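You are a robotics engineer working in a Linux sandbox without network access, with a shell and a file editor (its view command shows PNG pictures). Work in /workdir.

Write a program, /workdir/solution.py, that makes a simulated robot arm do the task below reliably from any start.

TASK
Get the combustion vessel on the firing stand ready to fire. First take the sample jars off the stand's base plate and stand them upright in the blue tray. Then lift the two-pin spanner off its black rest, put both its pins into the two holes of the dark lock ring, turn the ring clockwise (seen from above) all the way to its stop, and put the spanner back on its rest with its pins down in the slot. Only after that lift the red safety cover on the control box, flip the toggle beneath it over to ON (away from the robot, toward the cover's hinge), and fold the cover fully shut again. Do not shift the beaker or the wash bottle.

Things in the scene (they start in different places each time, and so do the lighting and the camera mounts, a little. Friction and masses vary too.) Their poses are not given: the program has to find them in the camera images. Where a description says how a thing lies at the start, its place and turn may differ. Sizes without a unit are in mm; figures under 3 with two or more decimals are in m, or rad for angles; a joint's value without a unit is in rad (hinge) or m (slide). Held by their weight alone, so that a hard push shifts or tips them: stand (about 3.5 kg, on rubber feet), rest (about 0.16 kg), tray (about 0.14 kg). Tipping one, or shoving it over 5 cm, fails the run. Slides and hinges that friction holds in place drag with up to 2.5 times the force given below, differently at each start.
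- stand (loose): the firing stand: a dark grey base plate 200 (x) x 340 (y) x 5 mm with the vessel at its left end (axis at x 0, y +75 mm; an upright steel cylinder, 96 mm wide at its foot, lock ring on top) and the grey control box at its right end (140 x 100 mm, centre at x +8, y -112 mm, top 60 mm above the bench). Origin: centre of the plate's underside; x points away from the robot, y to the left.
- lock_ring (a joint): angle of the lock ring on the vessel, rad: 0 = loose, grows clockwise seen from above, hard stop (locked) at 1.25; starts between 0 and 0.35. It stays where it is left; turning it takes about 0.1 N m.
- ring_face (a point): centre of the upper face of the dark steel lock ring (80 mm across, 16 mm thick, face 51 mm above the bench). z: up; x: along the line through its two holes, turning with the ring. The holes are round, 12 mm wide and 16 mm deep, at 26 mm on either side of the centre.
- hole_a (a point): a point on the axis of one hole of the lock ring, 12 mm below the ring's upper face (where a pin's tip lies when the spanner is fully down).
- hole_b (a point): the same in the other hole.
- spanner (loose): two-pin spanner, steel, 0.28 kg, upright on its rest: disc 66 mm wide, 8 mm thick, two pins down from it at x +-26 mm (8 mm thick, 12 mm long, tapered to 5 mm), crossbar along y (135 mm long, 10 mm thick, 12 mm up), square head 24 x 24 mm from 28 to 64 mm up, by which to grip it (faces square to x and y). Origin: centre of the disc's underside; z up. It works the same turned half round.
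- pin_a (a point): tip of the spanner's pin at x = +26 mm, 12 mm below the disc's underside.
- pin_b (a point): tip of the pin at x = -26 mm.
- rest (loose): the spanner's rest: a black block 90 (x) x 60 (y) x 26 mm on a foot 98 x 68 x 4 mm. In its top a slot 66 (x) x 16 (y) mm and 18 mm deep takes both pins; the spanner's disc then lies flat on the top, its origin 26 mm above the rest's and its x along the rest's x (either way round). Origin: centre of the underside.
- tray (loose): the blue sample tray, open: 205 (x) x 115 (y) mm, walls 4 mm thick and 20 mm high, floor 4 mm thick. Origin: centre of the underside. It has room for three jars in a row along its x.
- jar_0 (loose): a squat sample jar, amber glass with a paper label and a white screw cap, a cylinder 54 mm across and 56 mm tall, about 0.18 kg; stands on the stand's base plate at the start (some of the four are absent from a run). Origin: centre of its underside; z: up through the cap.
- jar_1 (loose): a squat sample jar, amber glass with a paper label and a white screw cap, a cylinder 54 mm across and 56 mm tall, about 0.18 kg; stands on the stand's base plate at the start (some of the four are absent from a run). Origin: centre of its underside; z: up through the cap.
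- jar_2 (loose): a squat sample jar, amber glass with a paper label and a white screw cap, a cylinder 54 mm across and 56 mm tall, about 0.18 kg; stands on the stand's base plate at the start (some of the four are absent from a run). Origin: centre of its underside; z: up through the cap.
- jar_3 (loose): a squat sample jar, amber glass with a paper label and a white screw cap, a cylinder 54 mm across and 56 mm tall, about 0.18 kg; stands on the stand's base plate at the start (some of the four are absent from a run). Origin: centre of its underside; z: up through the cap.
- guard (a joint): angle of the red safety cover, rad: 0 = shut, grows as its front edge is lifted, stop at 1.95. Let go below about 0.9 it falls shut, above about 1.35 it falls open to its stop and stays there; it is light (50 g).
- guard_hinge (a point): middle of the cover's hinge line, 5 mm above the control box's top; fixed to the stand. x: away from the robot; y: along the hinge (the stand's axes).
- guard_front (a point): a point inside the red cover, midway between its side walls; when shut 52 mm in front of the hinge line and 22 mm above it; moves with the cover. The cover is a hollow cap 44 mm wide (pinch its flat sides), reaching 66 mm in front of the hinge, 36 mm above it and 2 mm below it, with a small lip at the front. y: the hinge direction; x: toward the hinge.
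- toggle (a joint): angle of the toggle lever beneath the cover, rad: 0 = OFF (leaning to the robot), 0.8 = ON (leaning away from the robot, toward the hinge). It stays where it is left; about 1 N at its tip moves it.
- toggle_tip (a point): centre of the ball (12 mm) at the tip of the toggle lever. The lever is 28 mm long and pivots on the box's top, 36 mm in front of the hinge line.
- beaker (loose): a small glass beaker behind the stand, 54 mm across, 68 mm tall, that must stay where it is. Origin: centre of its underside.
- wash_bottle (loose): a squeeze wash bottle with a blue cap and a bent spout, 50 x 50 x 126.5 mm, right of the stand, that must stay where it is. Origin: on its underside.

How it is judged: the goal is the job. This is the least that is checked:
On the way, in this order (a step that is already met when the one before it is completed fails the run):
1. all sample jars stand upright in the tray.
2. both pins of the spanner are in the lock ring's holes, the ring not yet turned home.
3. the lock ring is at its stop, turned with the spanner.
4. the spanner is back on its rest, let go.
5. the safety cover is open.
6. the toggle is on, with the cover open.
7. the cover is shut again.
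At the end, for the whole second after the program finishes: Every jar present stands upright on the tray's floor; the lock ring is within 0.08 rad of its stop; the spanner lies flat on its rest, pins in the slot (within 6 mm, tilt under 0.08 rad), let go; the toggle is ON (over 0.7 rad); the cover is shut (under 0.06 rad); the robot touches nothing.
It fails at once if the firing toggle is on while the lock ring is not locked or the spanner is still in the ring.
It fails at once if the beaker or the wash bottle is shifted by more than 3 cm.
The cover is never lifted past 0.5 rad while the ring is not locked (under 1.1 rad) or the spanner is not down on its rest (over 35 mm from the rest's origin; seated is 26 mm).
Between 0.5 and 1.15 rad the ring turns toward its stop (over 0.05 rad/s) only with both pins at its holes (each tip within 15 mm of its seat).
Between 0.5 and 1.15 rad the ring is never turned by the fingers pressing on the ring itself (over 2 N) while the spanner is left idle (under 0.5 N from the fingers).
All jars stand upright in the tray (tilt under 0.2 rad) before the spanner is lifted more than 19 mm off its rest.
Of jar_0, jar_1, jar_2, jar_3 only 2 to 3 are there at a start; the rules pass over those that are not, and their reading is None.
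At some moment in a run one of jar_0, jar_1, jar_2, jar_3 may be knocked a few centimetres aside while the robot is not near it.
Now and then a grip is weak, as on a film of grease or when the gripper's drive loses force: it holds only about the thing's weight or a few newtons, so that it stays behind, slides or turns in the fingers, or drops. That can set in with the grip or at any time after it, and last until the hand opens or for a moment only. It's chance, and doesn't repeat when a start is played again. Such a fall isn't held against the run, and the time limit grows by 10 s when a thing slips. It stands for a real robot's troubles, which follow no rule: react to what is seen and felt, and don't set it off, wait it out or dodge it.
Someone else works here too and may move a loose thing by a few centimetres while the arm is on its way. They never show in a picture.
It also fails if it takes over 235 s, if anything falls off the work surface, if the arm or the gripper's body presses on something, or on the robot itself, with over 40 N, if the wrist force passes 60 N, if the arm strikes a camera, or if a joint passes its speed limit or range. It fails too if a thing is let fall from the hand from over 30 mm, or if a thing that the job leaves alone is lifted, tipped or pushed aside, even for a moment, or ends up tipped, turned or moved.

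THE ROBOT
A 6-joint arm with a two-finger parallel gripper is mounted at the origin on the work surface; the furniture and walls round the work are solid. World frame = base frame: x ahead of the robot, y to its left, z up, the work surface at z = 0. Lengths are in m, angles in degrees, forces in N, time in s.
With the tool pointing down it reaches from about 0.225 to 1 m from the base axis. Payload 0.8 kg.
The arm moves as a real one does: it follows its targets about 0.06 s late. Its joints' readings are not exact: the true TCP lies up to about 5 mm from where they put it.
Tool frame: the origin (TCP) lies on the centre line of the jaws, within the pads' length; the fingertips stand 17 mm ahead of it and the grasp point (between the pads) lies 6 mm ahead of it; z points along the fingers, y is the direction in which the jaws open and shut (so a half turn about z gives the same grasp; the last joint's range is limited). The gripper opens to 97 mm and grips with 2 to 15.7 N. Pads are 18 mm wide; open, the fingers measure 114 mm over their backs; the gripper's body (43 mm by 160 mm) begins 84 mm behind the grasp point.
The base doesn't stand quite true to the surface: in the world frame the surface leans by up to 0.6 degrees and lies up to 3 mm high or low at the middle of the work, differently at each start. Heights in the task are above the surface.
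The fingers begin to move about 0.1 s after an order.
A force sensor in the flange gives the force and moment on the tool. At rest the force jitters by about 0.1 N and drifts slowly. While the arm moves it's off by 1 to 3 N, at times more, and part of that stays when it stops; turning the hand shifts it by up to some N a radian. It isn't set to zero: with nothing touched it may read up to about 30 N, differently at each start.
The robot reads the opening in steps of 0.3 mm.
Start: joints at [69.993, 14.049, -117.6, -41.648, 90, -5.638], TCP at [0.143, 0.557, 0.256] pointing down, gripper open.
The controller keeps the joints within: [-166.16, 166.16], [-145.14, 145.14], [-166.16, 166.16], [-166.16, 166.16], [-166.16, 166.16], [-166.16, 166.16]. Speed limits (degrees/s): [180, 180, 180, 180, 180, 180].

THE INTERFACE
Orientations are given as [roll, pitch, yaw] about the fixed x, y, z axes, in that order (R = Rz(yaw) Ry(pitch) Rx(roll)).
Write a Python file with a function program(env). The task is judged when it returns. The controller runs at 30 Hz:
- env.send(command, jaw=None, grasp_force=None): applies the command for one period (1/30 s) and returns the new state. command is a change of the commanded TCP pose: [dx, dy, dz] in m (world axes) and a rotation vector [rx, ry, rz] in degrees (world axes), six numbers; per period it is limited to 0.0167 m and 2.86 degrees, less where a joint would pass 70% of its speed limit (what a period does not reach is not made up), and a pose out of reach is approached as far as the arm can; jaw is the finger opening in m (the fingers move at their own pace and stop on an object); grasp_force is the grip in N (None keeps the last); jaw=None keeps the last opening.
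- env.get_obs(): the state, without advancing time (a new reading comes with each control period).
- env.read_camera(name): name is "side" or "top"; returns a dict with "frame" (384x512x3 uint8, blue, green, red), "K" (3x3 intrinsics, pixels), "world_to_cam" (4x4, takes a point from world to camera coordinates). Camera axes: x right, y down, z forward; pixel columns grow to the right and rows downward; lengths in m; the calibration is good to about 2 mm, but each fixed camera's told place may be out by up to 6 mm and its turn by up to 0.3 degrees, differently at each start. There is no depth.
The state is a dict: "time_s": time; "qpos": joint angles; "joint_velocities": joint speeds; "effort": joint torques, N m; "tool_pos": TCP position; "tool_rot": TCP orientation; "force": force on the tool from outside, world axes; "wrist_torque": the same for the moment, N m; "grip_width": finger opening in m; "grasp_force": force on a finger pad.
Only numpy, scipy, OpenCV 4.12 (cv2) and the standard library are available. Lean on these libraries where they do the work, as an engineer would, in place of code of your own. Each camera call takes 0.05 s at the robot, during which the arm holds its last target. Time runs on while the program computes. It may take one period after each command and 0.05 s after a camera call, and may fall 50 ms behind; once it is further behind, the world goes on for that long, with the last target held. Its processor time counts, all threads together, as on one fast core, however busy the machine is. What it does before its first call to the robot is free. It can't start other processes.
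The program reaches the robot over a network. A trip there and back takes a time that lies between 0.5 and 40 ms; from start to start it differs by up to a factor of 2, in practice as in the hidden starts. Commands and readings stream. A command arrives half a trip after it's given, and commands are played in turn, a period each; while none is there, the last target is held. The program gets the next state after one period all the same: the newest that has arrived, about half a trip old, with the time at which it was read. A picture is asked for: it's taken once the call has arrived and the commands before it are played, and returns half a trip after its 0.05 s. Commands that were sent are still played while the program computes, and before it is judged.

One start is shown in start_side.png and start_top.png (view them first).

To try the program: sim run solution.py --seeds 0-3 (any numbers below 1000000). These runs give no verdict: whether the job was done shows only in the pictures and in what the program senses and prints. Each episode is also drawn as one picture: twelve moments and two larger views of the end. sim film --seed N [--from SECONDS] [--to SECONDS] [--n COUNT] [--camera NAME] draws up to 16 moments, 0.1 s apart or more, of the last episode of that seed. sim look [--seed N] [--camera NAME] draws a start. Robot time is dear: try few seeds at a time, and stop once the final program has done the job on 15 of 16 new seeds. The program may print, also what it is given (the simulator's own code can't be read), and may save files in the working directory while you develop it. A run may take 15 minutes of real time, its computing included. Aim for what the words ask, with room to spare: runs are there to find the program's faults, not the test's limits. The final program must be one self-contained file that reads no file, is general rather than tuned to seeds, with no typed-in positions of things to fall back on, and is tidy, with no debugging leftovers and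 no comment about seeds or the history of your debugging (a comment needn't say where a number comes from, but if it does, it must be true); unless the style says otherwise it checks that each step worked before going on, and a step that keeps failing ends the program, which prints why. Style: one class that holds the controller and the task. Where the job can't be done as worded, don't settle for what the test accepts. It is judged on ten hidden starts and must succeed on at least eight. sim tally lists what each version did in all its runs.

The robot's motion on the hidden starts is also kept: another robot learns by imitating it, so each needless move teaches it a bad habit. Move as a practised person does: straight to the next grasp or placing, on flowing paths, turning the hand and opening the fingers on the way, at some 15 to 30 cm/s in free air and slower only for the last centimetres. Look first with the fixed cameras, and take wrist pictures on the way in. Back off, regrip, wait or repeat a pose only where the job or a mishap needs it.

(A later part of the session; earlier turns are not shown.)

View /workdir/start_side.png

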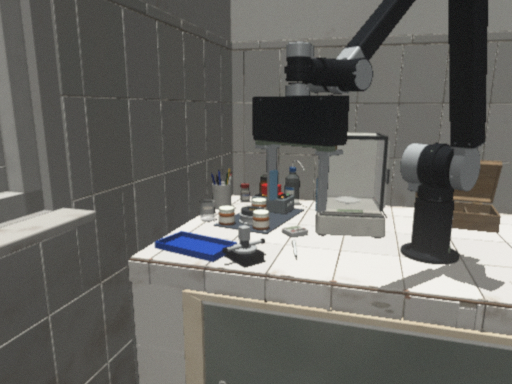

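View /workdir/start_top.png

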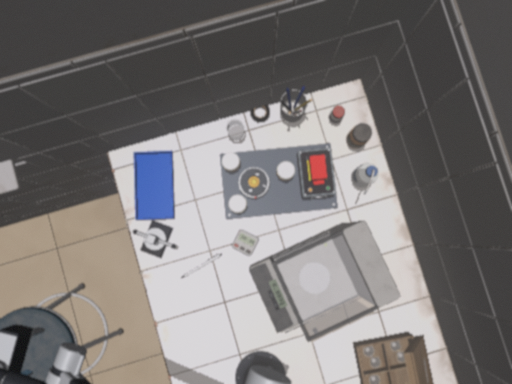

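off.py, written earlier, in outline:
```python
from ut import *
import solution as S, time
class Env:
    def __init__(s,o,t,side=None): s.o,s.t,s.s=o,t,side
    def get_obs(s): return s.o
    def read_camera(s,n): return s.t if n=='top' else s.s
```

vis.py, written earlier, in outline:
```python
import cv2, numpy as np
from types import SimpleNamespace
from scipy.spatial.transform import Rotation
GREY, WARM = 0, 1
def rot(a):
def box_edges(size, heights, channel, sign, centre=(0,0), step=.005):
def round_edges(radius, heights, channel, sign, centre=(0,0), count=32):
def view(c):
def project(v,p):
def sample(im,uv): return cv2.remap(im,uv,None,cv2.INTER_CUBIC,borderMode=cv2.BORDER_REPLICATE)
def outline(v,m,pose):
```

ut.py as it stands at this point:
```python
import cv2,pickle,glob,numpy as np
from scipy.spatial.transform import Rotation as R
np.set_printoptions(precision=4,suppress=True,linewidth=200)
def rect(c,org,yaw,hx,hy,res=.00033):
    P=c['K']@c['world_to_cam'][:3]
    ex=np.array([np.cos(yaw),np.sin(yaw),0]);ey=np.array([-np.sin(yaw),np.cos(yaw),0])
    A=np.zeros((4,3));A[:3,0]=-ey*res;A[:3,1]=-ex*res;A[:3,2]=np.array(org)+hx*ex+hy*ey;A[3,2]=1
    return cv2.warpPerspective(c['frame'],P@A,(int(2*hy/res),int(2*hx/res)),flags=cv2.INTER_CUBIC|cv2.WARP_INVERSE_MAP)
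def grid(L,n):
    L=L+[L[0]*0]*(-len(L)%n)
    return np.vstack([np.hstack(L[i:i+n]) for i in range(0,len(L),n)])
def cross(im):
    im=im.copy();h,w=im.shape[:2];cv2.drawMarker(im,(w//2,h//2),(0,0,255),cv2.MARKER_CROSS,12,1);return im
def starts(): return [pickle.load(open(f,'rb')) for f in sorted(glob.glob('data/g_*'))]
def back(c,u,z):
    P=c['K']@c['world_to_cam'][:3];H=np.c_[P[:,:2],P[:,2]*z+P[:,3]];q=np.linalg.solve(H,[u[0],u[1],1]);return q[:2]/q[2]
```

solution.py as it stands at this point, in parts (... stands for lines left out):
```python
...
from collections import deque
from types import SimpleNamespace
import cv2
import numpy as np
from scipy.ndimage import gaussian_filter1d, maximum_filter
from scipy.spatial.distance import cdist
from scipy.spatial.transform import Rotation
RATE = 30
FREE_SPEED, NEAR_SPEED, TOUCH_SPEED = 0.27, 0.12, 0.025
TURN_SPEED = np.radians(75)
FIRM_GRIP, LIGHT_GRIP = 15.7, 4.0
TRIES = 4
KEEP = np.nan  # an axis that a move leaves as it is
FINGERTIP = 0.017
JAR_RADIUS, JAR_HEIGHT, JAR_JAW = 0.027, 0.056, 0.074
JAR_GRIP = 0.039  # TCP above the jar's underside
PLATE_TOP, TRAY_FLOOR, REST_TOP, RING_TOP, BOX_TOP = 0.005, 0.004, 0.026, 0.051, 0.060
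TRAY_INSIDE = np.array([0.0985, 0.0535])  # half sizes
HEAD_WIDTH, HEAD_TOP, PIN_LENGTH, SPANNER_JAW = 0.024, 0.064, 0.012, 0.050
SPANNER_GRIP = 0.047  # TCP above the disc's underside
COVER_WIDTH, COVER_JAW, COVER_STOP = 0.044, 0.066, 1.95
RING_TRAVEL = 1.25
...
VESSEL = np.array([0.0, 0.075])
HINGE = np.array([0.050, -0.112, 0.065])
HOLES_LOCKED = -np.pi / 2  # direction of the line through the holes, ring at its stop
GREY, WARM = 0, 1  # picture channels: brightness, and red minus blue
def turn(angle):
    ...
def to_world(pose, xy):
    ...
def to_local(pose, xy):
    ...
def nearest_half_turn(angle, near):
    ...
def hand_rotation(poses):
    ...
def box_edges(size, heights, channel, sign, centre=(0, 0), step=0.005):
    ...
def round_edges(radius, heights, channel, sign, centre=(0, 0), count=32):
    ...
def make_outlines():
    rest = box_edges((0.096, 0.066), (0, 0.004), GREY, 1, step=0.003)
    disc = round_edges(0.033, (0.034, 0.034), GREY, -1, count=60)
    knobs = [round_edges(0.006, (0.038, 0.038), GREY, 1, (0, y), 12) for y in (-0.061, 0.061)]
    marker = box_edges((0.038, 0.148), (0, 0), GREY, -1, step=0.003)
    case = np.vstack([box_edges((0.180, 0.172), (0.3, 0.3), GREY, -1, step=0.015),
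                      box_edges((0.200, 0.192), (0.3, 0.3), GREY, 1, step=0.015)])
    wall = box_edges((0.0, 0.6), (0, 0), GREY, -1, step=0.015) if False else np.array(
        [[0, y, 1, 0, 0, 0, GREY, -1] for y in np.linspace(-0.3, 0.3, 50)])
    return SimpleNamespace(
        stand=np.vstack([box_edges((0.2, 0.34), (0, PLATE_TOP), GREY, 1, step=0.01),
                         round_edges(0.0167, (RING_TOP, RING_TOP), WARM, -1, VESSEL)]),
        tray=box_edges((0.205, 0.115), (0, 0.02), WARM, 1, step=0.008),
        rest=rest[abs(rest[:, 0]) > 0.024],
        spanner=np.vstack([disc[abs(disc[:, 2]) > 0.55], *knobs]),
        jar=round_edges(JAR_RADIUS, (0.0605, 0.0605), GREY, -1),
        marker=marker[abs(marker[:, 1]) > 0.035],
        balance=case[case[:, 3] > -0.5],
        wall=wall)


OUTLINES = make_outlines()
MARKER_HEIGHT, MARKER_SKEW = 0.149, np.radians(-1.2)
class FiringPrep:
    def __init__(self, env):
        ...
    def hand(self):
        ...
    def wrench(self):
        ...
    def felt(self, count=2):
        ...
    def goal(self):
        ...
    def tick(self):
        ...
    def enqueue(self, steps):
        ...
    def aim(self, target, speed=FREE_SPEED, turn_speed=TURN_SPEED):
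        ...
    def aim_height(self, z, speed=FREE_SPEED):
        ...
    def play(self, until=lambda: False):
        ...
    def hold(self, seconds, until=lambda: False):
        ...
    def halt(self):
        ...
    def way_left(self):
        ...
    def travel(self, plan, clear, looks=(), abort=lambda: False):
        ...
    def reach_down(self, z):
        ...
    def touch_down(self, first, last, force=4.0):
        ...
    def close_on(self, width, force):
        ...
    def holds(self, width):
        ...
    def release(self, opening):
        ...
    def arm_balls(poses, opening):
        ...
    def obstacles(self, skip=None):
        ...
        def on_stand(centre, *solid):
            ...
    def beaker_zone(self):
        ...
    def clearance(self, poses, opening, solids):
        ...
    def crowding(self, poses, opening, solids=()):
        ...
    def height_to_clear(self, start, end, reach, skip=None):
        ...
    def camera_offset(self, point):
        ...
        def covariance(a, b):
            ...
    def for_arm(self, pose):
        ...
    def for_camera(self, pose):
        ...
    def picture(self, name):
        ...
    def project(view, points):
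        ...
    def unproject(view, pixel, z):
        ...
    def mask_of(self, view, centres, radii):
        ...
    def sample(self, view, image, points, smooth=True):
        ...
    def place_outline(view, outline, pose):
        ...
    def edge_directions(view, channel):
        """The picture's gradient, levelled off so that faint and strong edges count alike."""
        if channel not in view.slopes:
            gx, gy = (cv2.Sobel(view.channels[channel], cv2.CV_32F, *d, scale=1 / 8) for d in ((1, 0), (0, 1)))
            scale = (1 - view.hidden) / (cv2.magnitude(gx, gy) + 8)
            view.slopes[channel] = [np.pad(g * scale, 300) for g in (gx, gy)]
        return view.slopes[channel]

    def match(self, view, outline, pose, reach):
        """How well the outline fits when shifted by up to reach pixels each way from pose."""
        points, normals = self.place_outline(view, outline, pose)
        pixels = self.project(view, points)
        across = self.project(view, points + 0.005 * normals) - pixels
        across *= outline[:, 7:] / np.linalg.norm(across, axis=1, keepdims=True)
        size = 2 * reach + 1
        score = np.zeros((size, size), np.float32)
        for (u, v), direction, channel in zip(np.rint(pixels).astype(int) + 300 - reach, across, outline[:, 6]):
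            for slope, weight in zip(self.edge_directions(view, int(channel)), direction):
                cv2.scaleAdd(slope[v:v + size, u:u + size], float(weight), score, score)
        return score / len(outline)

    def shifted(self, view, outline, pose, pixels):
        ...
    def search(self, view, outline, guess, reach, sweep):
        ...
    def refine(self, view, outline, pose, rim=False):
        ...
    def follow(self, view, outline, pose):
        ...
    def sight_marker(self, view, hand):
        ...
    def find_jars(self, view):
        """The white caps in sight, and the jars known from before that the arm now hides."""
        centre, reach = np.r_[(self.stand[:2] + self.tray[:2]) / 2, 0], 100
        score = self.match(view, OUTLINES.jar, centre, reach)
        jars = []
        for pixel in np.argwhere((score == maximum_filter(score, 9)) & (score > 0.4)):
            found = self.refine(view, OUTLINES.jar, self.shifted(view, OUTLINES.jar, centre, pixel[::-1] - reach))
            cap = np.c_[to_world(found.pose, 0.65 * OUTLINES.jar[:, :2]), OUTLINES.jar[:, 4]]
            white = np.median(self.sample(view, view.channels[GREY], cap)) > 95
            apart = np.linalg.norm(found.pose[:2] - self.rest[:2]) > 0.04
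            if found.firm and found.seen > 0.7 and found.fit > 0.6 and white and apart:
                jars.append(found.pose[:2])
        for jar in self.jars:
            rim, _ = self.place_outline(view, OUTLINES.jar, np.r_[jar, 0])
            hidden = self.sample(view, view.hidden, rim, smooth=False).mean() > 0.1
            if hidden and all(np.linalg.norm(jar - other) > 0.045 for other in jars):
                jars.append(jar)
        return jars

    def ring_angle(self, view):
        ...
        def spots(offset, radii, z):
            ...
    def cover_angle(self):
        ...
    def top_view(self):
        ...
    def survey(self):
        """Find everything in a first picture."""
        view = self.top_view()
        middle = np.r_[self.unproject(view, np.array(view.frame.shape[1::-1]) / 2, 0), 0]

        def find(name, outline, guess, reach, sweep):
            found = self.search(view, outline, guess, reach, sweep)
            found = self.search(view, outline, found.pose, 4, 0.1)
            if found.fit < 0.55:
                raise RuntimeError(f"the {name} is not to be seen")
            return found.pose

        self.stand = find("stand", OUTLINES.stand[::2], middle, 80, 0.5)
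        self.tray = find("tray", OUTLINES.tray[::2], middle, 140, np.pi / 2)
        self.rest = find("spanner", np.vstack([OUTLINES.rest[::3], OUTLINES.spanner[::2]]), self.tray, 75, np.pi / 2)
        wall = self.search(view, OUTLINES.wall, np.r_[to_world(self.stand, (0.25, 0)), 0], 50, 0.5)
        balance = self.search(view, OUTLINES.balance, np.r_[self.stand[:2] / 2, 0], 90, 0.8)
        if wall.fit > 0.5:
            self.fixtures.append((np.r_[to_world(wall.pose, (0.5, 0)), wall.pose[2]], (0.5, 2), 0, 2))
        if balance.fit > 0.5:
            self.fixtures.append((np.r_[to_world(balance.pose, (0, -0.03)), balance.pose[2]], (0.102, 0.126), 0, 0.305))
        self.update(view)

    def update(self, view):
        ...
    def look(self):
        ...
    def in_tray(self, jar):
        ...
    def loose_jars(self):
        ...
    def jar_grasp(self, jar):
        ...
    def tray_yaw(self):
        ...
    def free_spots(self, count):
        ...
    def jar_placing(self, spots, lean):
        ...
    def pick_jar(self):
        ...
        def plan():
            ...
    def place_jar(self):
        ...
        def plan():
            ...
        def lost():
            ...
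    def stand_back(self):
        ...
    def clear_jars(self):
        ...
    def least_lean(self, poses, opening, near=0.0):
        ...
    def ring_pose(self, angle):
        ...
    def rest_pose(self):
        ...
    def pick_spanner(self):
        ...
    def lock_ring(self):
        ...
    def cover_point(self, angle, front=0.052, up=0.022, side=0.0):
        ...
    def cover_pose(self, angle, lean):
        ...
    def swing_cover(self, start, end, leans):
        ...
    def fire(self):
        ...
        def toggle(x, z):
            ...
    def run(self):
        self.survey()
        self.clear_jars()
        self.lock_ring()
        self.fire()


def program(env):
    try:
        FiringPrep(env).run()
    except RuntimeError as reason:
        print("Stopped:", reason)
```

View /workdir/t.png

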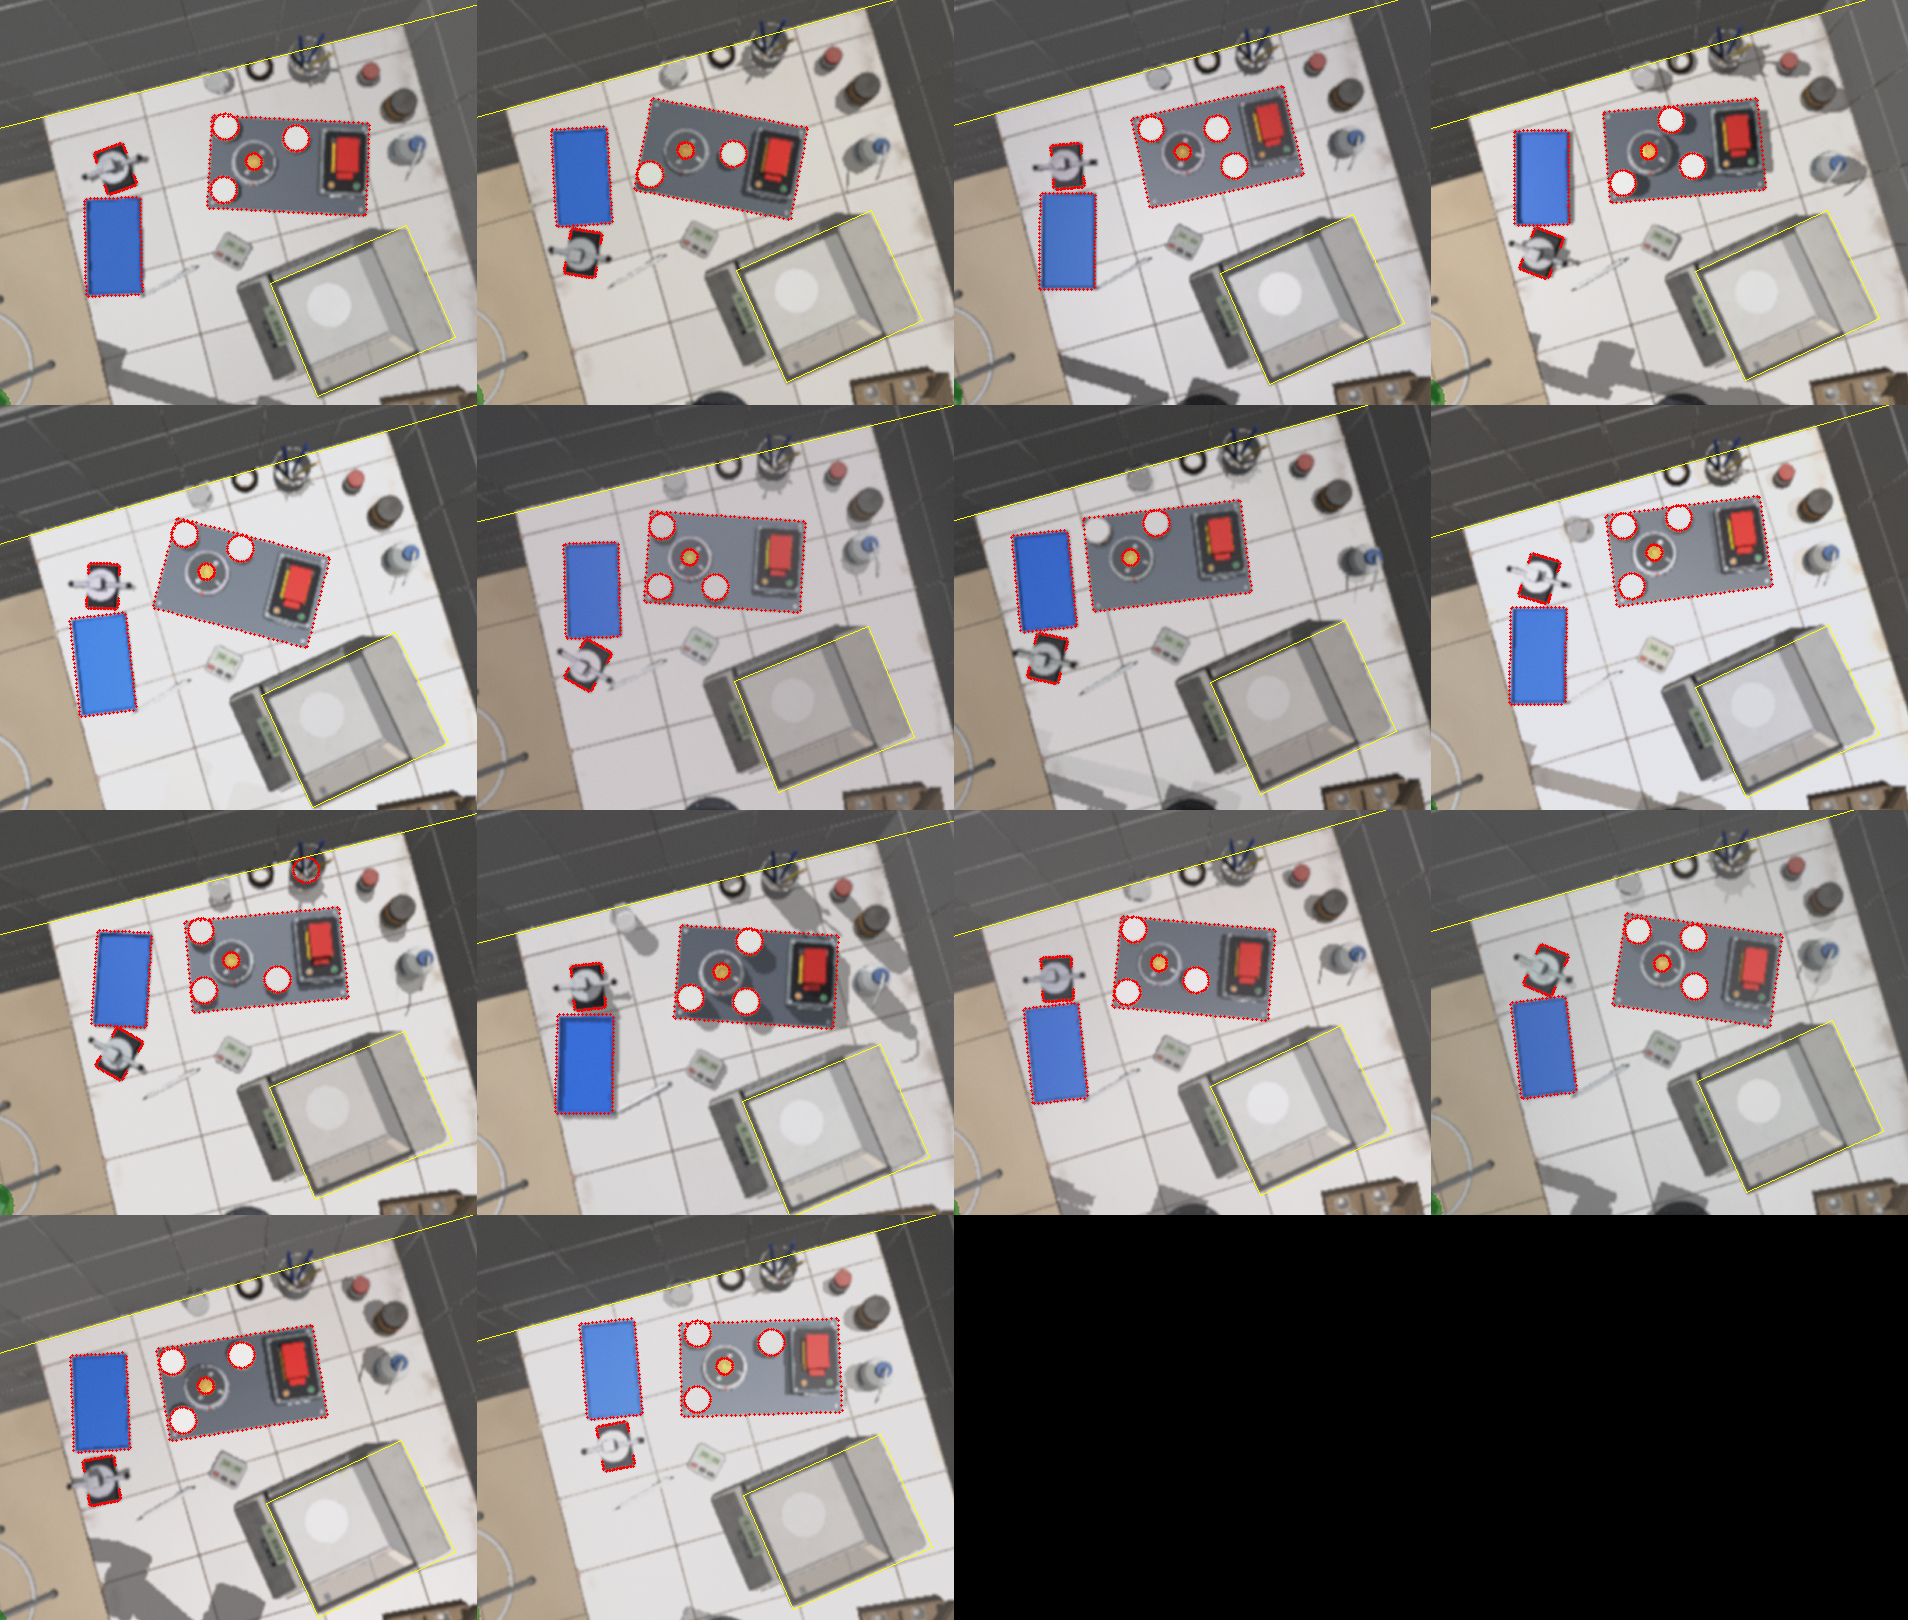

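```bash
cd /workdir; python3 - <<'E'
s=open('solution.py').read()
s=s.replace('''    wall = box_edges((0.0, 0.6), (0, 0), GREY, -1, step=0.015) if False else np.array(
        [[0, y, 1, 0, 0, 0, GREY, -1] for y in np.linspace(-0.3, 0.3, 50)])
''','''    wall = np.array([[0, y, 1, 0, 0, 0, GREY, -1] for y in np.linspace(-0.3, 0.3, 40)])
''')
s=s.replace('''            view.slopes[channel] = [np.pad(g * scale, 300) for g in (gx, gy)]''','''            view.slopes[channel] = gx * scale, gy * scale''')
a=s.index('        size = 2 * reach + 1');b=s.index('        return score / len(outline)')
s=s[:a]+'''        score = np.zeros((2 * reach + 1, 2 * reach + 1), np.float32)
        height, width = view.hidden.shape
        for (u, v), direction, channel in zip(np.rint(pixels).astype(int).tolist(), across.tolist(), outline[:, 6]):
            u0, u1, v0, v1 = max(u - reach, 0), min(u + reach + 1, width), max(v - reach, 0), min(v + reach + 1, height)
            if u0 < u1 and v0 < v1:
                window = score[v0 - v + reach:v1 - v + reach, u0 - u + reach:u1 - u + reach]
                for slope, weight in zip(self.edge_directions(view, int(channel)), direction):
                    cv2.scaleAdd(slope[v0:v1, u0:u1], weight, window, window)
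'''+s[b:]
s=s.replace('''OUTLINES.tray[::2], middle, 140, np.pi / 2)''','''OUTLINES.tray[::2], blue, 8, np.pi / 2)''')
s=s.replace('''        self.stand = find("stand"''','''        bluest = cv2.minMaxLoc(cv2.blur(view.channels[WARM], (61, 61)))[2]
        blue = np.r_[self.unproject(view, bluest, 0), 0]
        self.stand = find("stand"''').replace('blue, 8, np','blue, 20, np')
s=s.replace('''def program(env):
''','''def program(env):
    cv2.setNumThreads(1)
''')
s=s.replace('''            white = np.median(self.sample(view, view.channels[GREY], cap)) > 95
''','''            white = np.median(self.sample(view, view.channels[GREY], cap)) > 95
            #D
''')
open('solution.py','w').write(s)
open('sd.py','w').write(s.replace('#D','print("   ",found.pose[:2].round(3),"%.2f %.2f"%(score[tuple(pixel)],found.fit),found.firm,np.percentile(self.sample(view, view.channels[GREY], cap),[10,50,90]).round())'))
E
export OMP_NUM_THREADS=1 OPENBLAS_NUM_THREADS=1
python3 -c "
from off import *
import sd,cProfile
cv2.setNumThreads(1)
D=starts()
for i,d in enumerate(D):
    print(i);r=sd.FiringPrep(Env(d['obs'],d['top'][0],d['side'][0]));r.survey()
r=S.FiringPrep(Env(d['obs'],d['top'][0],d['side'][0]));r.survey()
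cProfile.run('for _ in range(10):r.look()',sort='cumtime')
" | head -150
```

```text
0
    [ 0.784 -0.075] 0.45 0.50 True [115. 204. 206.]
    [0.713 0.196] 0.44 0.44 True [215. 216. 216.]
    [0.699 0.252] 0.42 0.41 False [211. 212. 213.]
    [0.66 0.4 ] 0.45 0.41 False [210. 211. 213.]
    [0.658 0.05 ] 0.66 0.66 True [223. 224. 224.]
    [ 0.634 -0.097] 0.81 0.97 True [222. 222. 222.]
    [0.569 0.278] 0.53 0.34 False [142. 182. 209.]
    [0.555 0.211] 0.46 0.25 False [211. 212. 213.]
    [0.526 0.053] 0.79 0.97 True [226. 226. 227.]
    [ 0.413 -0.099] 0.42 0.47 True [209. 210. 211.]
1
    [ 0.774 -0.064] 0.41 0.47 True [107. 139. 209.]
    [0.749 0.036] 0.53 0.53 True [180. 211. 213.]
    [0.72  0.144] 0.43 0.38 False [211. 212. 212.]
    [0.705 0.201] 0.41 0.47 True [210. 211. 211.]
    [0.689 0.258] 0.41 0.41 True [205. 205. 206.]
    [0.686 0.042] 0.41 0.41 True [199. 206. 207.]
    [0.65  0.405] 0.49 0.44 False [202. 203. 204.]
    [ 0.571 -0.123] 0.44 0.41 False [104. 109. 109.]
    [ 0.567 -0.032] 0.81 0.94 True [216. 217. 217.]
    [ 0.553 -0.119] 0.42 0.44 True [103. 109. 109.]
    [ 0.536 -0.116] 0.43 0.56 True [ 80. 103. 109.]
    [0.528 0.14 ] 0.73 0.75 True [215. 215. 216.]
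    [ 0.412 -0.106] 0.42 0.38 False [208. 209. 209.]
    [ 0.408 -0.092] 0.44 0.34 False [209. 209. 210.]
    [0.401 0.335] 0.43 0.34 False [179. 200. 202.]
    [0.374 0.281] 0.47 0.56 True [142. 161. 167.]
2
    [ 0.786 -0.122] 0.43 0.47 True [ 73. 104. 167.]
    [ 0.779 -0.076] 0.51 0.47 True [125. 205. 207.]
    [0.753 0.024] 0.51 0.41 False [179. 211. 215.]
    [0.746 0.044] 0.42 0.47 True [162. 213. 215.]
    [ 0.745 -0.169] 0.43 0.41 True [199. 199. 200.]
    [0.725 0.126] 0.42 0.44 False [213. 214. 214.]
    [0.708 0.189] 0.43 0.41 False [213. 213. 214.]
    [0.692 0.247] 0.43 0.41 False [205. 207. 208.]
    [0.653 0.393] 0.50 0.44 True [200. 201. 202.]
    [ 0.633 -0.043] 0.79 0.88 True [227. 228. 228.]
    [0.634 0.095] 0.74 0.91 True [226. 227. 228.]
    [0.564 0.273] 0.51 0.38 False [148. 172. 178.]
    [ 0.554 -0.079] 0.78 0.88 True [229. 230. 231.]
    [ 0.41  -0.106] 0.43 0.47 True [219. 220. 221.]
3
    [ 0.786 -0.074] 0.49 0.53 True [112. 187. 216.]
    [0.756 0.052] 0.50 0.59 True [152. 184. 189.]
    [0.737 0.109] 0.41 0.38 False [221. 221. 222.]
    [ 0.721 -0.146] 0.40 0.31 False [210. 211. 211.]
    [ 0.713 -0.02 ] 0.41 0.50 True [213. 213. 214.]
    [0.714 0.197] 0.43 0.38 False [222. 223. 223.]
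    [0.699 0.253] 0.43 0.41 False [220. 221. 221.]
    [0.658 0.004] 0.80 0.94 True [232. 232. 233.]
    [0.66  0.402] 0.51 0.38 False [225. 226. 226.]
    [ 0.639 -0.131] 0.40 0.41 True [ 98. 100. 101.]
    [ 0.603 -0.134] 0.43 0.50 True [ 82.  98. 101.]
    [ 0.559 -0.039] 0.84 1.00 True [232. 233. 233.]
    [0.528 0.109] 0.82 0.94 True [235. 236. 236.]
    [0.512 0.359] 0.44 0.44 False [215. 222. 223.]
    [ 0.415 -0.098] 0.41 0.44 True [216. 216. 217.]
4
Traceback (most recent call last):
  File "<string>", line 7, in <module>
    print(i);r=sd.FiringPrep(Env(d['obs'],d['top'][0],d['side'][0]));r.survey()
                                                                     ~~~~~~~~^^
  File "/workdir/sd.py", line 591, in survey
    self.tray = find("tray", OUTLINES.tray[::2], blue, 20, np.pi / 2)
                ~~~~^^^^^^^^^^^^^^^^^^^^^^^^^^^^^^^^^^^^^^^^^^^^^^^^^
  File "/workdir/sd.py", line 585, in find
    raise RuntimeError(f"the {name} is not to be seen")
RuntimeError: the tray is not to be seen
```

```bash
cd /workdir; export OMP_NUM_THREADS=1 OPENBLAS_NUM_THREADS=1
cat > a6.py <<'E'
from off import *
import vis,cProfile
cv2.setNumThreads(1)
D=starts();L=[];J=[]
for i,d in enumerate(D):
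    r=S.FiringPrep(Env(d['obs'],d['top'][0],d['side'][0]));v=r.top_view()
    bl=np.r_[r.unproject(v,cv2.minMaxLoc(cv2.blur(v.channels[1],(61,61)))[2],0),0]
    f=r.search(v,S.OUTLINES.tray,bl,20,1.57);m=S.OUTLINES.tray
    p,res,ok,_=vis.refine(vis.view(d['top'][0]),m,f.pose)
    print(i,f.pose,round(f.fit,2),[np.median(res[(m[:,2]==a)&(m[:,3]==b)]*1e3).round(1).item() for a,b in((1,0),(-1,0),(0,1),(0,-1))])
    L.append(rect(d['top'][0],np.r_[p[:2],.02],p[2],.115,.07,.0006))
    try:
        r.survey()
        for j in r.jars:
            p,res,ok,_=vis.refine(vis.view(d['top'][0]),S.OUTLINES.jar,np.r_[j,0]);J.append(np.where(ok,res,np.nan))
    except RuntimeError: pass
print((np.nanmedian(J,0)*1e3).round(1))
cv2.imwrite('t.png',grid(L,8))
cProfile.run('for _ in range(10):r.look()',sort='cumtime')
E
python3 a6.py | head -45
```

View /workdir/t.png

```text
0 [0.4076 0.2894 0.038 ] 0.78 [-1.3, -2.3, -0.9, -0.7]
1 [0.5281 0.2903 0.0454] 0.63 [-1.8, -1.2, -1.7, -2.1]
2 [ 0.4006  0.2808 -0.0064] 0.63 [-0.3, -3.9, -2.5, -1.3]
3 [ 0.5476  0.2903 -0.0123] 0.9 [-1.4, -0.8, -1.4, -0.7]
4 [ 0.4006  0.2863 -0.0388] 0.63 [-1.0, -3.0, -2.5, -1.3]
5 [0.3965 0.292  0.0905] 0.59 [-2.2, -2.1, -1.5, -1.6]
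6 [0.5102 0.2684 0.0633] 0.77 [-1.0, -1.0, -1.6, -1.7]
7 [0.5388 0.3    0.0913] 0.6 [-2.3, -1.8, -1.9, -1.4]
8 [ 0.4008  0.2847 -0.0295] 0.78 [-3.2, -0.7, -0.9, -1.4]
9 [ 0.5629  0.2811 -0.0372] 0.63 [-1.3, -0.8, -2.5, -1.3]
10 [0.3925 0.2863 0.0085] 0.9 [-0.6, -0.6, -1.3, -1.0]
11 [0.4041 0.2897 0.0841] 0.81 [-1.6, -1.6, -1.2, -1.5]
12 [0.5617 0.2723 0.0942] 0.38 [-3.2, -1.3, -3.3, -1.2]
13 [0.4087 0.2904 0.1068] 0.81 [-1.5, -0.9, -1.3, -1.5]
14 [0.5423 0.3107 0.0368] 0.65 [-1.4, -1.6, -1.8, -1.7]
15 [0.5917 0.2425 0.0918] 0.71 [-2.1, -1.2, -1.2, -1.6]
[-0.8 -1.  -0.9 -1.1 -0.6 -0.9 -1.  -1.1 -1.2 -0.9 -0.8 -0.9 -1.  -0.8 -0.8 -0.7 -0.9 -0.8 -0.8 -0.8 -0.8 -0.6 -0.8 -0.8 -0.9 -0.9 -0.6 -0.8 -0.8 -1.3 -0.8 -1. ]
         201544 function calls in 0.674 seconds

   Ordered by: cumulative time

   ncalls  tottime  percall  cumtime  percall filename:lineno(function)
        1    0.000    0.000    0.674    0.674 {built-in method builtins.exec}
        1    0.000    0.000    0.674    0.674 <string>:1(<module>)
       10    0.000    0.000    0.674    0.067 solution.py:612(look)
       10    0.000    0.000    0.533    0.053 solution.py:601(update)
      128    0.110    0.001    0.440    0.003 solution.py:444(refine)
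       10    0.004    0.000    0.312    0.031 solution.py:508(find_jars)
       30    0.000    0.000    0.215    0.007 solution.py:483(follow)
     1296    0.005    0.000    0.142    0.000 solution.py:392(sample)
       10    0.001    0.000    0.141    0.014 solution.py:564(top_view)
     1152    0.001    0.000    0.126    0.000 solution.py:458(<genexpr>)
       64    0.020    0.000    0.097    0.002 solution.py:413(match)
     1562    0.079    0.000    0.084    0.000 solution.py:374(project)
       10    0.001    0.000    0.082    0.008 solution.py:492(sight_marker)
        4    0.001    0.000    0.070    0.017 solution.py:433(search)
      394    0.003    0.000    0.063    0.000 _filters.py:687(gaussian_filter1d)
     1296    0.054    0.000    0.054    0.000 {remap}
     1932    0.036    0.000    0.049    0.000 _index_tricks_impl.py:344(__getitem__)
      478    0.012    0.000    0.049    0.000 solution.py:398(place_outline)
     1672    0.020    0.000    0.046    0.000 _linalg.py:382(solve)
     4122    0.020    0.000    0.040    0.000 solution.py:404(edge_directions)
       10    0.007    0.001    0.034    0.003 solution.py:365(picture)
      394    0.004    0.000    0.029    0.000 _filters.py:555(correlate1d)
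      394    0.013    0.000    0.027    0.000 _filters.py:656(_gaussian_kernel1d)
Traceback (most recent call last):
  File "/workdir/a6.py", line 19, in <module>
    cProfile.run('for _ in range(10):r.look()',sort='cumtime')
    ~~~~~~~~~~~~^^^^^^^^^^^^^^^^^^^^^^^^^^^^^^^^^^^^^^^^^^^^^^
BrokenPipeError: [Errno 32] Broken pipe
```

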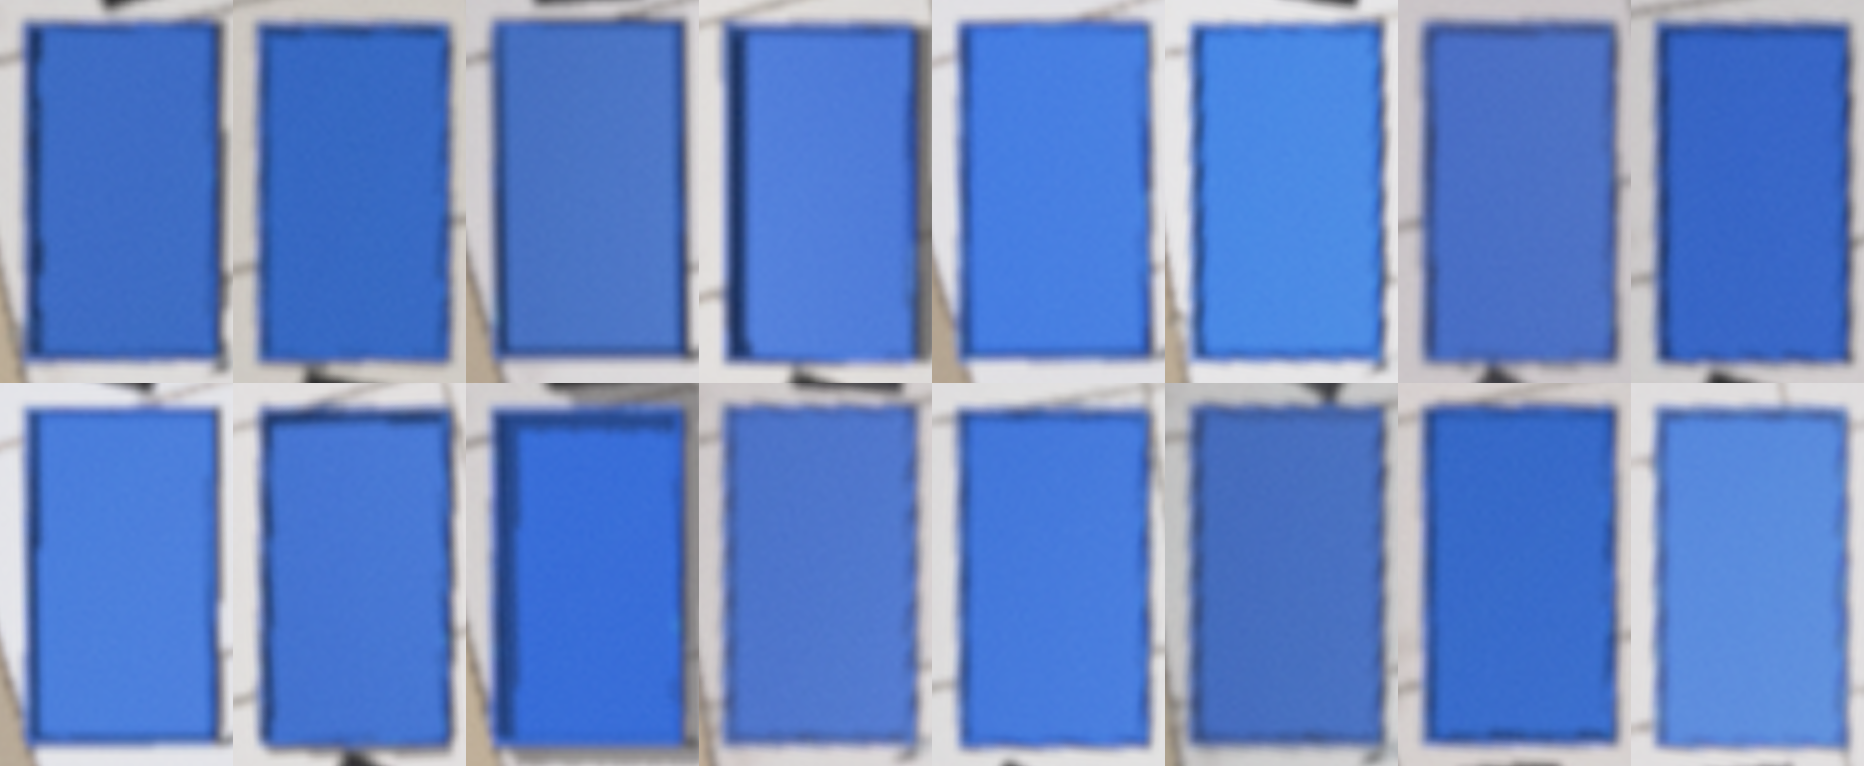

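```bash
cd /workdir; python3 - <<'E'
s=open('solution.py').read()
s=s.replace("box_edges((0.205, 0.115), (0, 0.02), WARM","box_edges((0.202, 0.112), (0, 0.02), WARM")
s=s.replace("jar=round_edges(JAR_RADIUS,","jar=round_edges(0.0261,")
s=s.replace("(score > 0.4)):\n            found = self.refine(view, OUTLINES.jar, self.shifted(view, OUTLINES.jar, centre, pixel[::-1] - reach))",
"""(score > 0.5)):
            guess = self.shifted(view, OUTLINES.jar, centre, pixel[::-1] - reach)
            if not ((abs(to_local(self.stand, guess[:2])) < (0.11, 0.18)).all() or self.in_tray(guess[:2])):
                continue
            found = self.refine(view, OUTLINES.jar, guess)""").replace("found.seen > 0.7 and found.fit > 0.6 and white","found.seen > 0.7 and found.fit > 0.5 and white").replace("            #D\n","")
open('solution.py','w').write(s)
E
cat > wrap.py <<'E'


import pickle as _pk, time as _t, traceback as _tb, sys as _sys
class _Env:
    def __init__(s, env): s.env, s.log, s.pics, s.r = env, [], [], None
    def get_obs(s): return s.env.get_obs()
    def send(s, c, jaw=None, grasp_force=None):
        f = _sys._getframe(2); names = []
        while f and len(names) < 6: names.append(f.f_code.co_name); f = f.f_back
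        jaw, grasp_force = _inject(s, jaw, grasp_force, names)
        o = s.env.send(c, jaw=jaw, grasp_force=grasp_force)
        s.log.append((o, s.r.command.copy(), jaw, names)); return o
    def read_camera(s, n):
        c = s.env.read_camera(n); s.pics.append(dict(name=n, cam=c, obs=s.env.get_obs(), i=len(s.log))); return c
def _inject(s, jaw, force, names): return jaw, force
#INJECT
def program(env):
    cv2.setNumThreads(1)
    e = _Env(env); r = e.r = FiringPrep(e)
    up = r.update
    def update(view):
        up(view)
        e.pics[-1].update(stand=r.stand, tray=r.tray, rest=r.rest, jars=list(r.jars), ring=r.ring, ns=len(r.sightings), speed=r.speed, spanner=getattr(r,'spanner',None))
    r.update = update
    tag = '%d' % (_t.time() * 1000 % 1e9)
    try: r.run()
    except RuntimeError as x: print('Stopped:', x)
    except Exception: print(_tb.format_exc())
    finally:
        try:
            print('log', tag); _pk.dump(dict(log=e.log, pics=e.pics, sight=r.sightings, fix=r.fixtures), open('data/r_%s.pkl' % tag, 'wb'))
        except Exception: pass
    e.read_camera('top'); e.read_camera('side')
    _pk.dump(dict(log=e.log, pics=e.pics, sight=r.sightings, fix=r.fixtures), open('data/r_%s.pkl' % tag, 'wb'))
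E
cat > go.sh <<'E'
#!/bin/bash
cd /workdir; cat solution.py wrap.py > dev.py; [ -n "$2" ] && cat $2 >> dev.py; sim run dev.py --seeds $1 | tee -a runs.txt
E
chmod +x go.sh; python3 off.py | cut -c1-40; time ./go.sh 0
```

```text
0.24 0.162 0.010 0.270 3 ring 0.27 [arra
0.23 0.033 0.008 0.006 2 ring 0.08 [arra
0.23 0.035 0.008 0.006 3 ring 0.09 [arra
0.32 0.053 0.012 0.021 3 ring 0.34 [arra
0.27 0.036 0.009 0.039 2 ring 0.01 [arra
0.23 0.049 0.008 0.035 2 ring 0.21 [arra
0.48 0.071 0.015 0.027 3 ring 0.34 [arra
0.45 0.036 0.008 0.031 2 ring 0.10 [arra
0.25 0.038 0.009 0.033 3 ring 0.29 [arra
0.27 0.049 0.009 0.026 3 ring 0.24 [arra
0.28 0.038 0.009 0.015 3 ring 0.08 [arra
0.24 0.034 0.008 0.031 3 ring 0.07 [arra
0.24 0.035 0.008 0.029 2 ring 0.12 [arra
0.23 0.033 0.008 0.020 3 ring 0.01 [arra
0.24 0.035 0.008 0.027 3 ring 0.22 [arra
0.25 0.035 0.008 0.064 3 ring 0.15 [arra
seed 0: ran (44.29 s, 0.28 s of it while the program computed)
  peaks (forces smoothed over 0.04 s; joint_speed as a share of its limit): {'wrist_N': 23.51, 'joint_speed': 0.43}; upsets: ['jar_0 knocked at 41.4 s']
  printed:
    seat -0.002349326897603518 0.2700000000000004
    stop True -0.09434339833562924
    rest 0.0009390207205735718 1.2500000000000013
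    0.4188790204786391 0.4188790204786391 True True 0.0
    cover 1.95
    toggle True [-0.00293647 -0.11327264]
    True
    cover 0.0
    log 219102433
seed 0 drawn, picture: /workdir/pics/film_18_0.png
1 run

real	2m0.517s
user	0m0.067s
sys	0m0.016s
```

View /workdir/pics/film_18_0.png

```bash
cd /workdir; cat > lg.py <<'E'
import sys
from ut import *
import solution as S
def load(tag): return pickle.load(open('data/r_%s.pkl'%tag,'rb'))
if __name__=='__main__':
    d=load(sys.argv[1]);a,b=float(sys.argv[2]),float(sys.argv[3]);k=int(sys.argv[4]) if len(sys.argv)>4 else 1
    z=None
    for o,c,j,n in d['log'][::k]:
        if a<=o['time_s']<=b:
            w=np.r_[o['force'],o['wrist_torque']]
            if z is None:z=w
            w=w-z;p=o['tool_pos']*1e3;e=p-c[:3]*1e3
            print('%.2f p %.1f %.1f %.1f y%.1f l%.1f e %.1f %.1f %.1f %.1f F %.1f %.1f %.1f T %.2f %.2f %.2f w%.1f g%.1f'%(o['time_s'],*p,o['tool_rot'][2],o['tool_rot'][1],*e,o['tool_rot'][2]-np.degrees(c[3]),*w,o['grip_width']*1e3,o['grasp_force']),[x for x in n if x not in('play','hold','run','program','tick')][:2])
E
python3 - <<'E'
from lg import *
d=load('219102433')
for p in d['pics']:
    if 'stand' in p: print('%.1f'%p['obs']['time_s'],p['stand'],p['tray'],p['rest'],np.array(p['jars']).ravel().round(3),'%.2f'%p['ring'],p['ns'],'%.2f'%p['speed'])
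for s in d['sight']: print(s[0],(s[1]*1e3).round(1),round(s[2]*1e3,1))
last=None
for o,c,j,n in d['log']:
    n=[x for x in n if x not in('play','hold','run','program','tick')][:2]
    if n!=last: print('%.2f'%o['time_s'],n,end='; ');last=n
E
```

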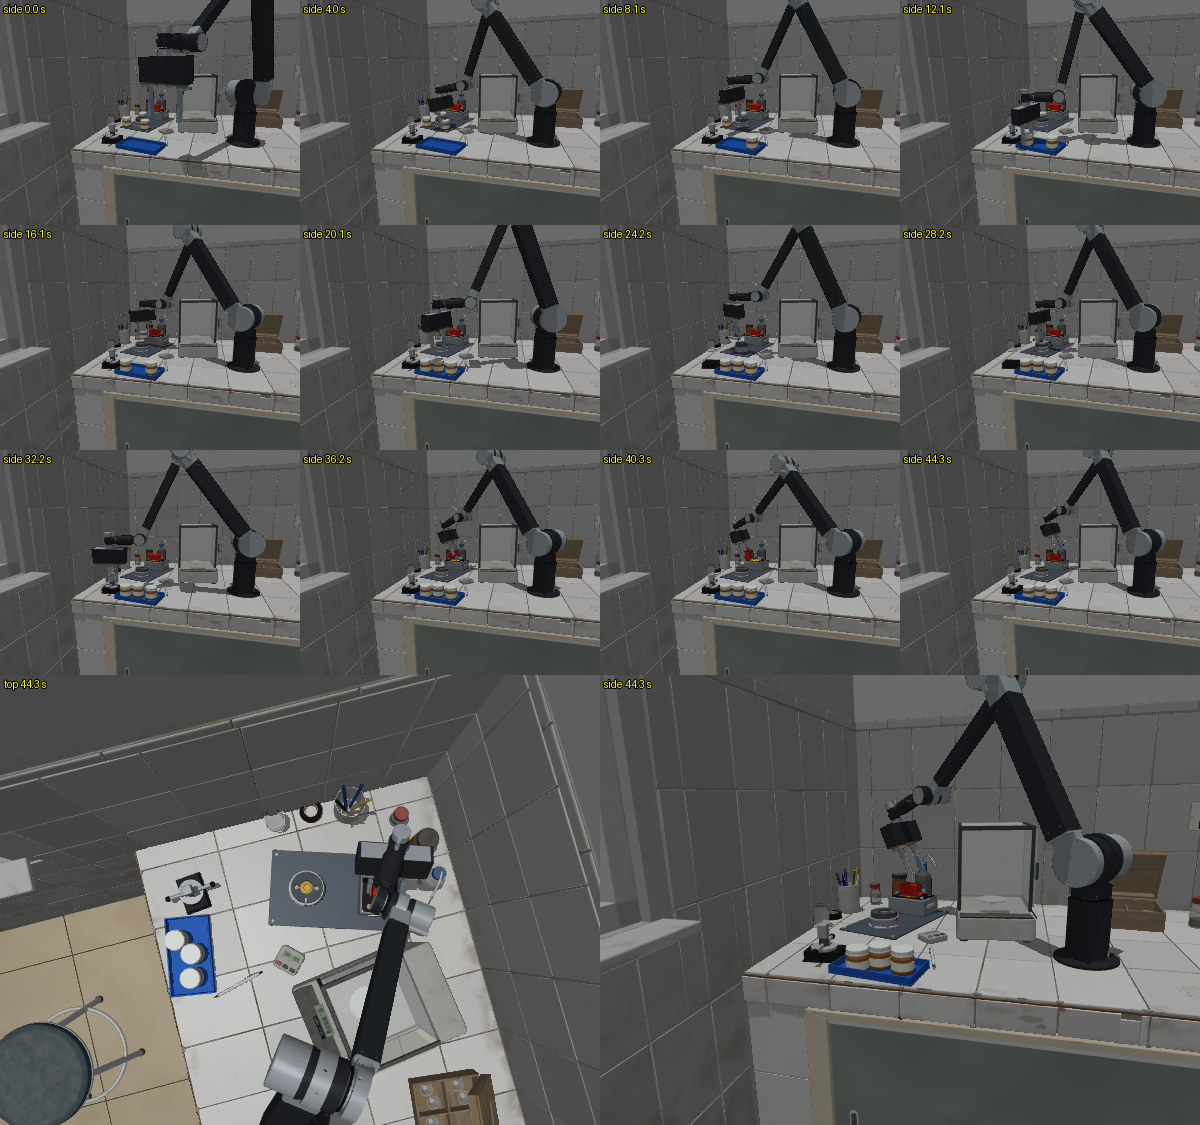

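```text
0.1 [ 0.5821 -0.084  -0.0486] [0.408  0.2892 0.0444] [0.5742 0.2893 0.3498] [ 0.657  0.05   0.634 -0.097  0.526  0.053] 0.27 0 0.00
2.4 [ 0.5821 -0.0841 -0.0482] [0.4081 0.2895 0.0478] [0.574  0.2894 0.3466] [ 0.657  0.05   0.634 -0.097  0.527  0.053] 0.27 0 0.27
3.1 [ 0.5823 -0.0839 -0.0497] [0.408  0.2892 0.0443] [0.5739 0.2894 0.3467] [ 0.657  0.05   0.634 -0.097  0.527  0.053] 0.27 1 0.04
4.0 [ 0.5822 -0.084  -0.0485] [0.408  0.2892 0.0448] [0.5741 0.2895 0.3475] [ 0.657  0.05   0.634 -0.097  0.527  0.053] 0.27 2 0.00
5.3 [ 0.5822 -0.0842 -0.0484] [0.4079 0.2893 0.0407] [0.5741 0.2894 0.3501] [ 0.657  0.05   0.634 -0.097] 0.27 2 0.27
6.7 [ 0.5821 -0.0842 -0.0482] [0.4078 0.2893 0.0412] [0.574  0.2893 0.347 ] [ 0.657  0.05   0.634 -0.097  0.348  0.278] 0.27 3 0.02
8.2 [ 0.5821 -0.0842 -0.0476] [0.4079 0.2893 0.044 ] [0.5741 0.2895 0.3477] [ 0.657  0.05   0.634 -0.097  0.351  0.282] 0.26 3 0.27
9.5 [ 0.5819 -0.0844 -0.0456] [0.4079 0.2893 0.0435] [0.574  0.2895 0.3458] [ 0.634 -0.097  0.351  0.281  0.657  0.05 ] 0.26 4 0.00
11.1 [ 0.5821 -0.0842 -0.0485] [0.4082 0.2895 0.0317] [0.5741 0.2894 0.3463] [ 0.634 -0.097  0.351  0.281] 0.27 4 0.27
12.5 [ 0.5821 -0.0842 -0.0479] [0.4082 0.2895 0.0317] [0.5741 0.2894 0.3505] [ 0.634 -0.097  0.351  0.281  0.467  0.31 ] 0.27 5 0.00
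14.2 [ 0.5822 -0.0843 -0.0494] [0.4105 0.2959 0.0898] [0.5741 0.2894 0.3469] [ 0.634 -0.097  0.472  0.318  0.353  0.285] 0.27 5 0.27
15.6 [ 0.5819 -0.0841 -0.0495] [0.4105 0.2959 0.0893] [0.5741 0.2894 0.3469] [ 0.472  0.318  0.353  0.285  0.634 -0.097] 0.27 6 0.00
17.8 [ 0.5822 -0.0842 -0.0489] [0.4101 0.2959 0.0833] [0.5741 0.2894 0.3452] [0.472 0.318 0.353 0.285] 0.27 6 0.27
19.4 [ 0.5822 -0.0842 -0.0486] [0.4102 0.2961 0.0848] [0.5742 0.2893 0.3479] [0.472 0.318 0.353 0.285 0.417 0.287] 0.27 7 0.01
21.0 [ 0.5821 -0.0842 -0.0494] [0.4102 0.2961 0.0848] [0.5743 0.2894 0.3442] [0.472 0.318 0.353 0.285 0.417 0.287] 0.27 7 0.10
22.5 [ 0.5822 -0.0842 -0.0486] [0.4102 0.2961 0.0848] [0.5743 0.2894 0.3442] [0.354 0.285 0.472 0.318 0.417 0.287] 0.27 7 0.00
24.0 [ 0.5822 -0.0843 -0.0491] [0.4104 0.296  0.09  ] [0.5741 0.2897 0.3475] [0.472 0.318 0.421 0.287 0.354 0.285] 0.27 7 0.26
24.6 [ 0.5822 -0.0841 -0.0491] [0.4105 0.296  0.0896] [0.574  0.2897 0.3506] [0.472 0.318 0.421 0.288 0.353 0.285] 0.27 8 0.03
30.1 [ 0.5821 -0.0843 -0.0484] [0.4105 0.2964 0.094 ] [0.574  0.2897 0.3506] [0.472 0.318 0.421 0.287 0.354 0.285] 1.25 8 0.19
32.1 [ 0.5822 -0.0842 -0.0491] [0.4105 0.2964 0.094 ] [0.574  0.2897 0.3506] [0.354 0.286 0.472 0.318 0.421 0.287] 1.25 9 0.00
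34.1 [ 0.5821 -0.084  -0.049 ] [0.4105 0.2959 0.0897] [0.5745 0.2904 0.3437] [0.472 0.318 0.421 0.287 0.353 0.285] 1.25 9 0.27
35.4 [ 0.5822 -0.0841 -0.0478] [0.4105 0.296  0.0898] [0.5744 0.2905 0.3432] [0.472 0.318 0.421 0.287 0.353 0.285] 1.25 10 0.00
38.1 [ 0.5822 -0.0841 -0.0472] [0.4105 0.2959 0.09  ] [0.5745 0.2904 0.3431] [0.472 0.318 0.421 0.287 0.354 0.285] 1.25 11 0.08
39.3 [ 0.5823 -0.0841 -0.0488] [0.4104 0.296  0.0899] [0.5745 0.2903 0.3413] [0.472 0.318 0.421 0.287 0.354 0.285] 1.25 12 0.00
40.4 [ 0.5822 -0.0842 -0.0479] [0.4105 0.296  0.0901] [0.5745 0.2903 0.3415] [0.472 0.318 0.421 0.287 0.353 0.285] 1.25 13 0.00
[0.557  0.0481 0.2491] [ 5.1 -2.4] 2.5
[0.5529 0.05   0.1888] [ 5.2 -2.6] 0.8
[0.3738 0.2768 0.1871] [ 6.3 -0.9] 1.4
[0.6524 0.0532 0.1922] [ 4.3 -3.4] 0.6
[0.4615 0.3121 0.1916] [ 5.4 -0.9] 0.8
[ 0.6296 -0.0921  0.192 ] [ 3.1 -3.5] 0.7
[0.4112 0.2894 0.1912] [ 5.3 -0.4] 1.0
[0.5868 0.0018 0.2901] [ 4.3 -2.4] 2.1
[0.5661 0.3019 0.2209] [ 5.8 -1.3] 0.8
[ 0.6344 -0.1945  0.2277] [ 4.7 -4.2] 0.6
[ 0.611  -0.1931  0.2332] [ 5.2 -4.2] 4.6
[ 0.6351 -0.1946  0.2359] [ 4.8 -4.3] 0.7
[ 0.7259 -0.1986  0.2486] [ 5.2 -5. ] 0.6
0.19 ['travel', 'pick_jar']; 3.12 ['reach_down', 'pick_jar']; 3.79 ['close_on', 'pick_jar']; 4.08 ['travel', 'place_jar']; 5.65 ['touch_down', 'place_jar']; 6.48 ['release', 'place_jar']; 6.71 ['travel', 'pick_jar']; 8.70 ['reach_down', 'pick_jar']; 9.37 ['close_on', 'pick_jar']; 9.66 ['travel', 'place_jar']; 11.43 ['touch_down', 'place_jar']; 12.32 ['release', 'place_jar']; 12.55 ['travel', 'pick_jar']; 14.74 ['reach_down', 'pick_jar']; 15.41 ['close_on', 'pick_jar']; 15.70 ['travel', 'place_jar']; 18.07 ['touch_down', 'place_jar']; 19.20 ['release', 'place_jar']; 19.43 ['travel', 'pick_spanner']; 21.72 ['reach_down', 'pick_spanner']; 22.38 ['close_on', 'pick_spanner']; 22.74 ['travel', 'lock_ring']; 24.67 ['touch_down', 'lock_ring']; 25.97 ['lock_ring', 'main']; 28.67 ['travel', 'lock_ring']; 30.66 ['touch_down', 'lock_ring'];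 31.96 ['release', 'lock_ring']; 32.18 ['travel', 'fire']; 34.65 ['reach_down', 'fire']; 35.28 ['close_on', 'fire']; 35.63 ['swing_cover', 'fire']; 36.90 ['release', 'fire']; 37.07 ['fire', 'main']; 37.70 ['reach_down', 'fire']; 38.17 ['fire', 'main']; 40.26 ['close_on', 'fire']; 40.55 ['swing_cover', 'fire']; 41.98 ['release', 'fire']; 42.15 ['fire', 'main'];
```

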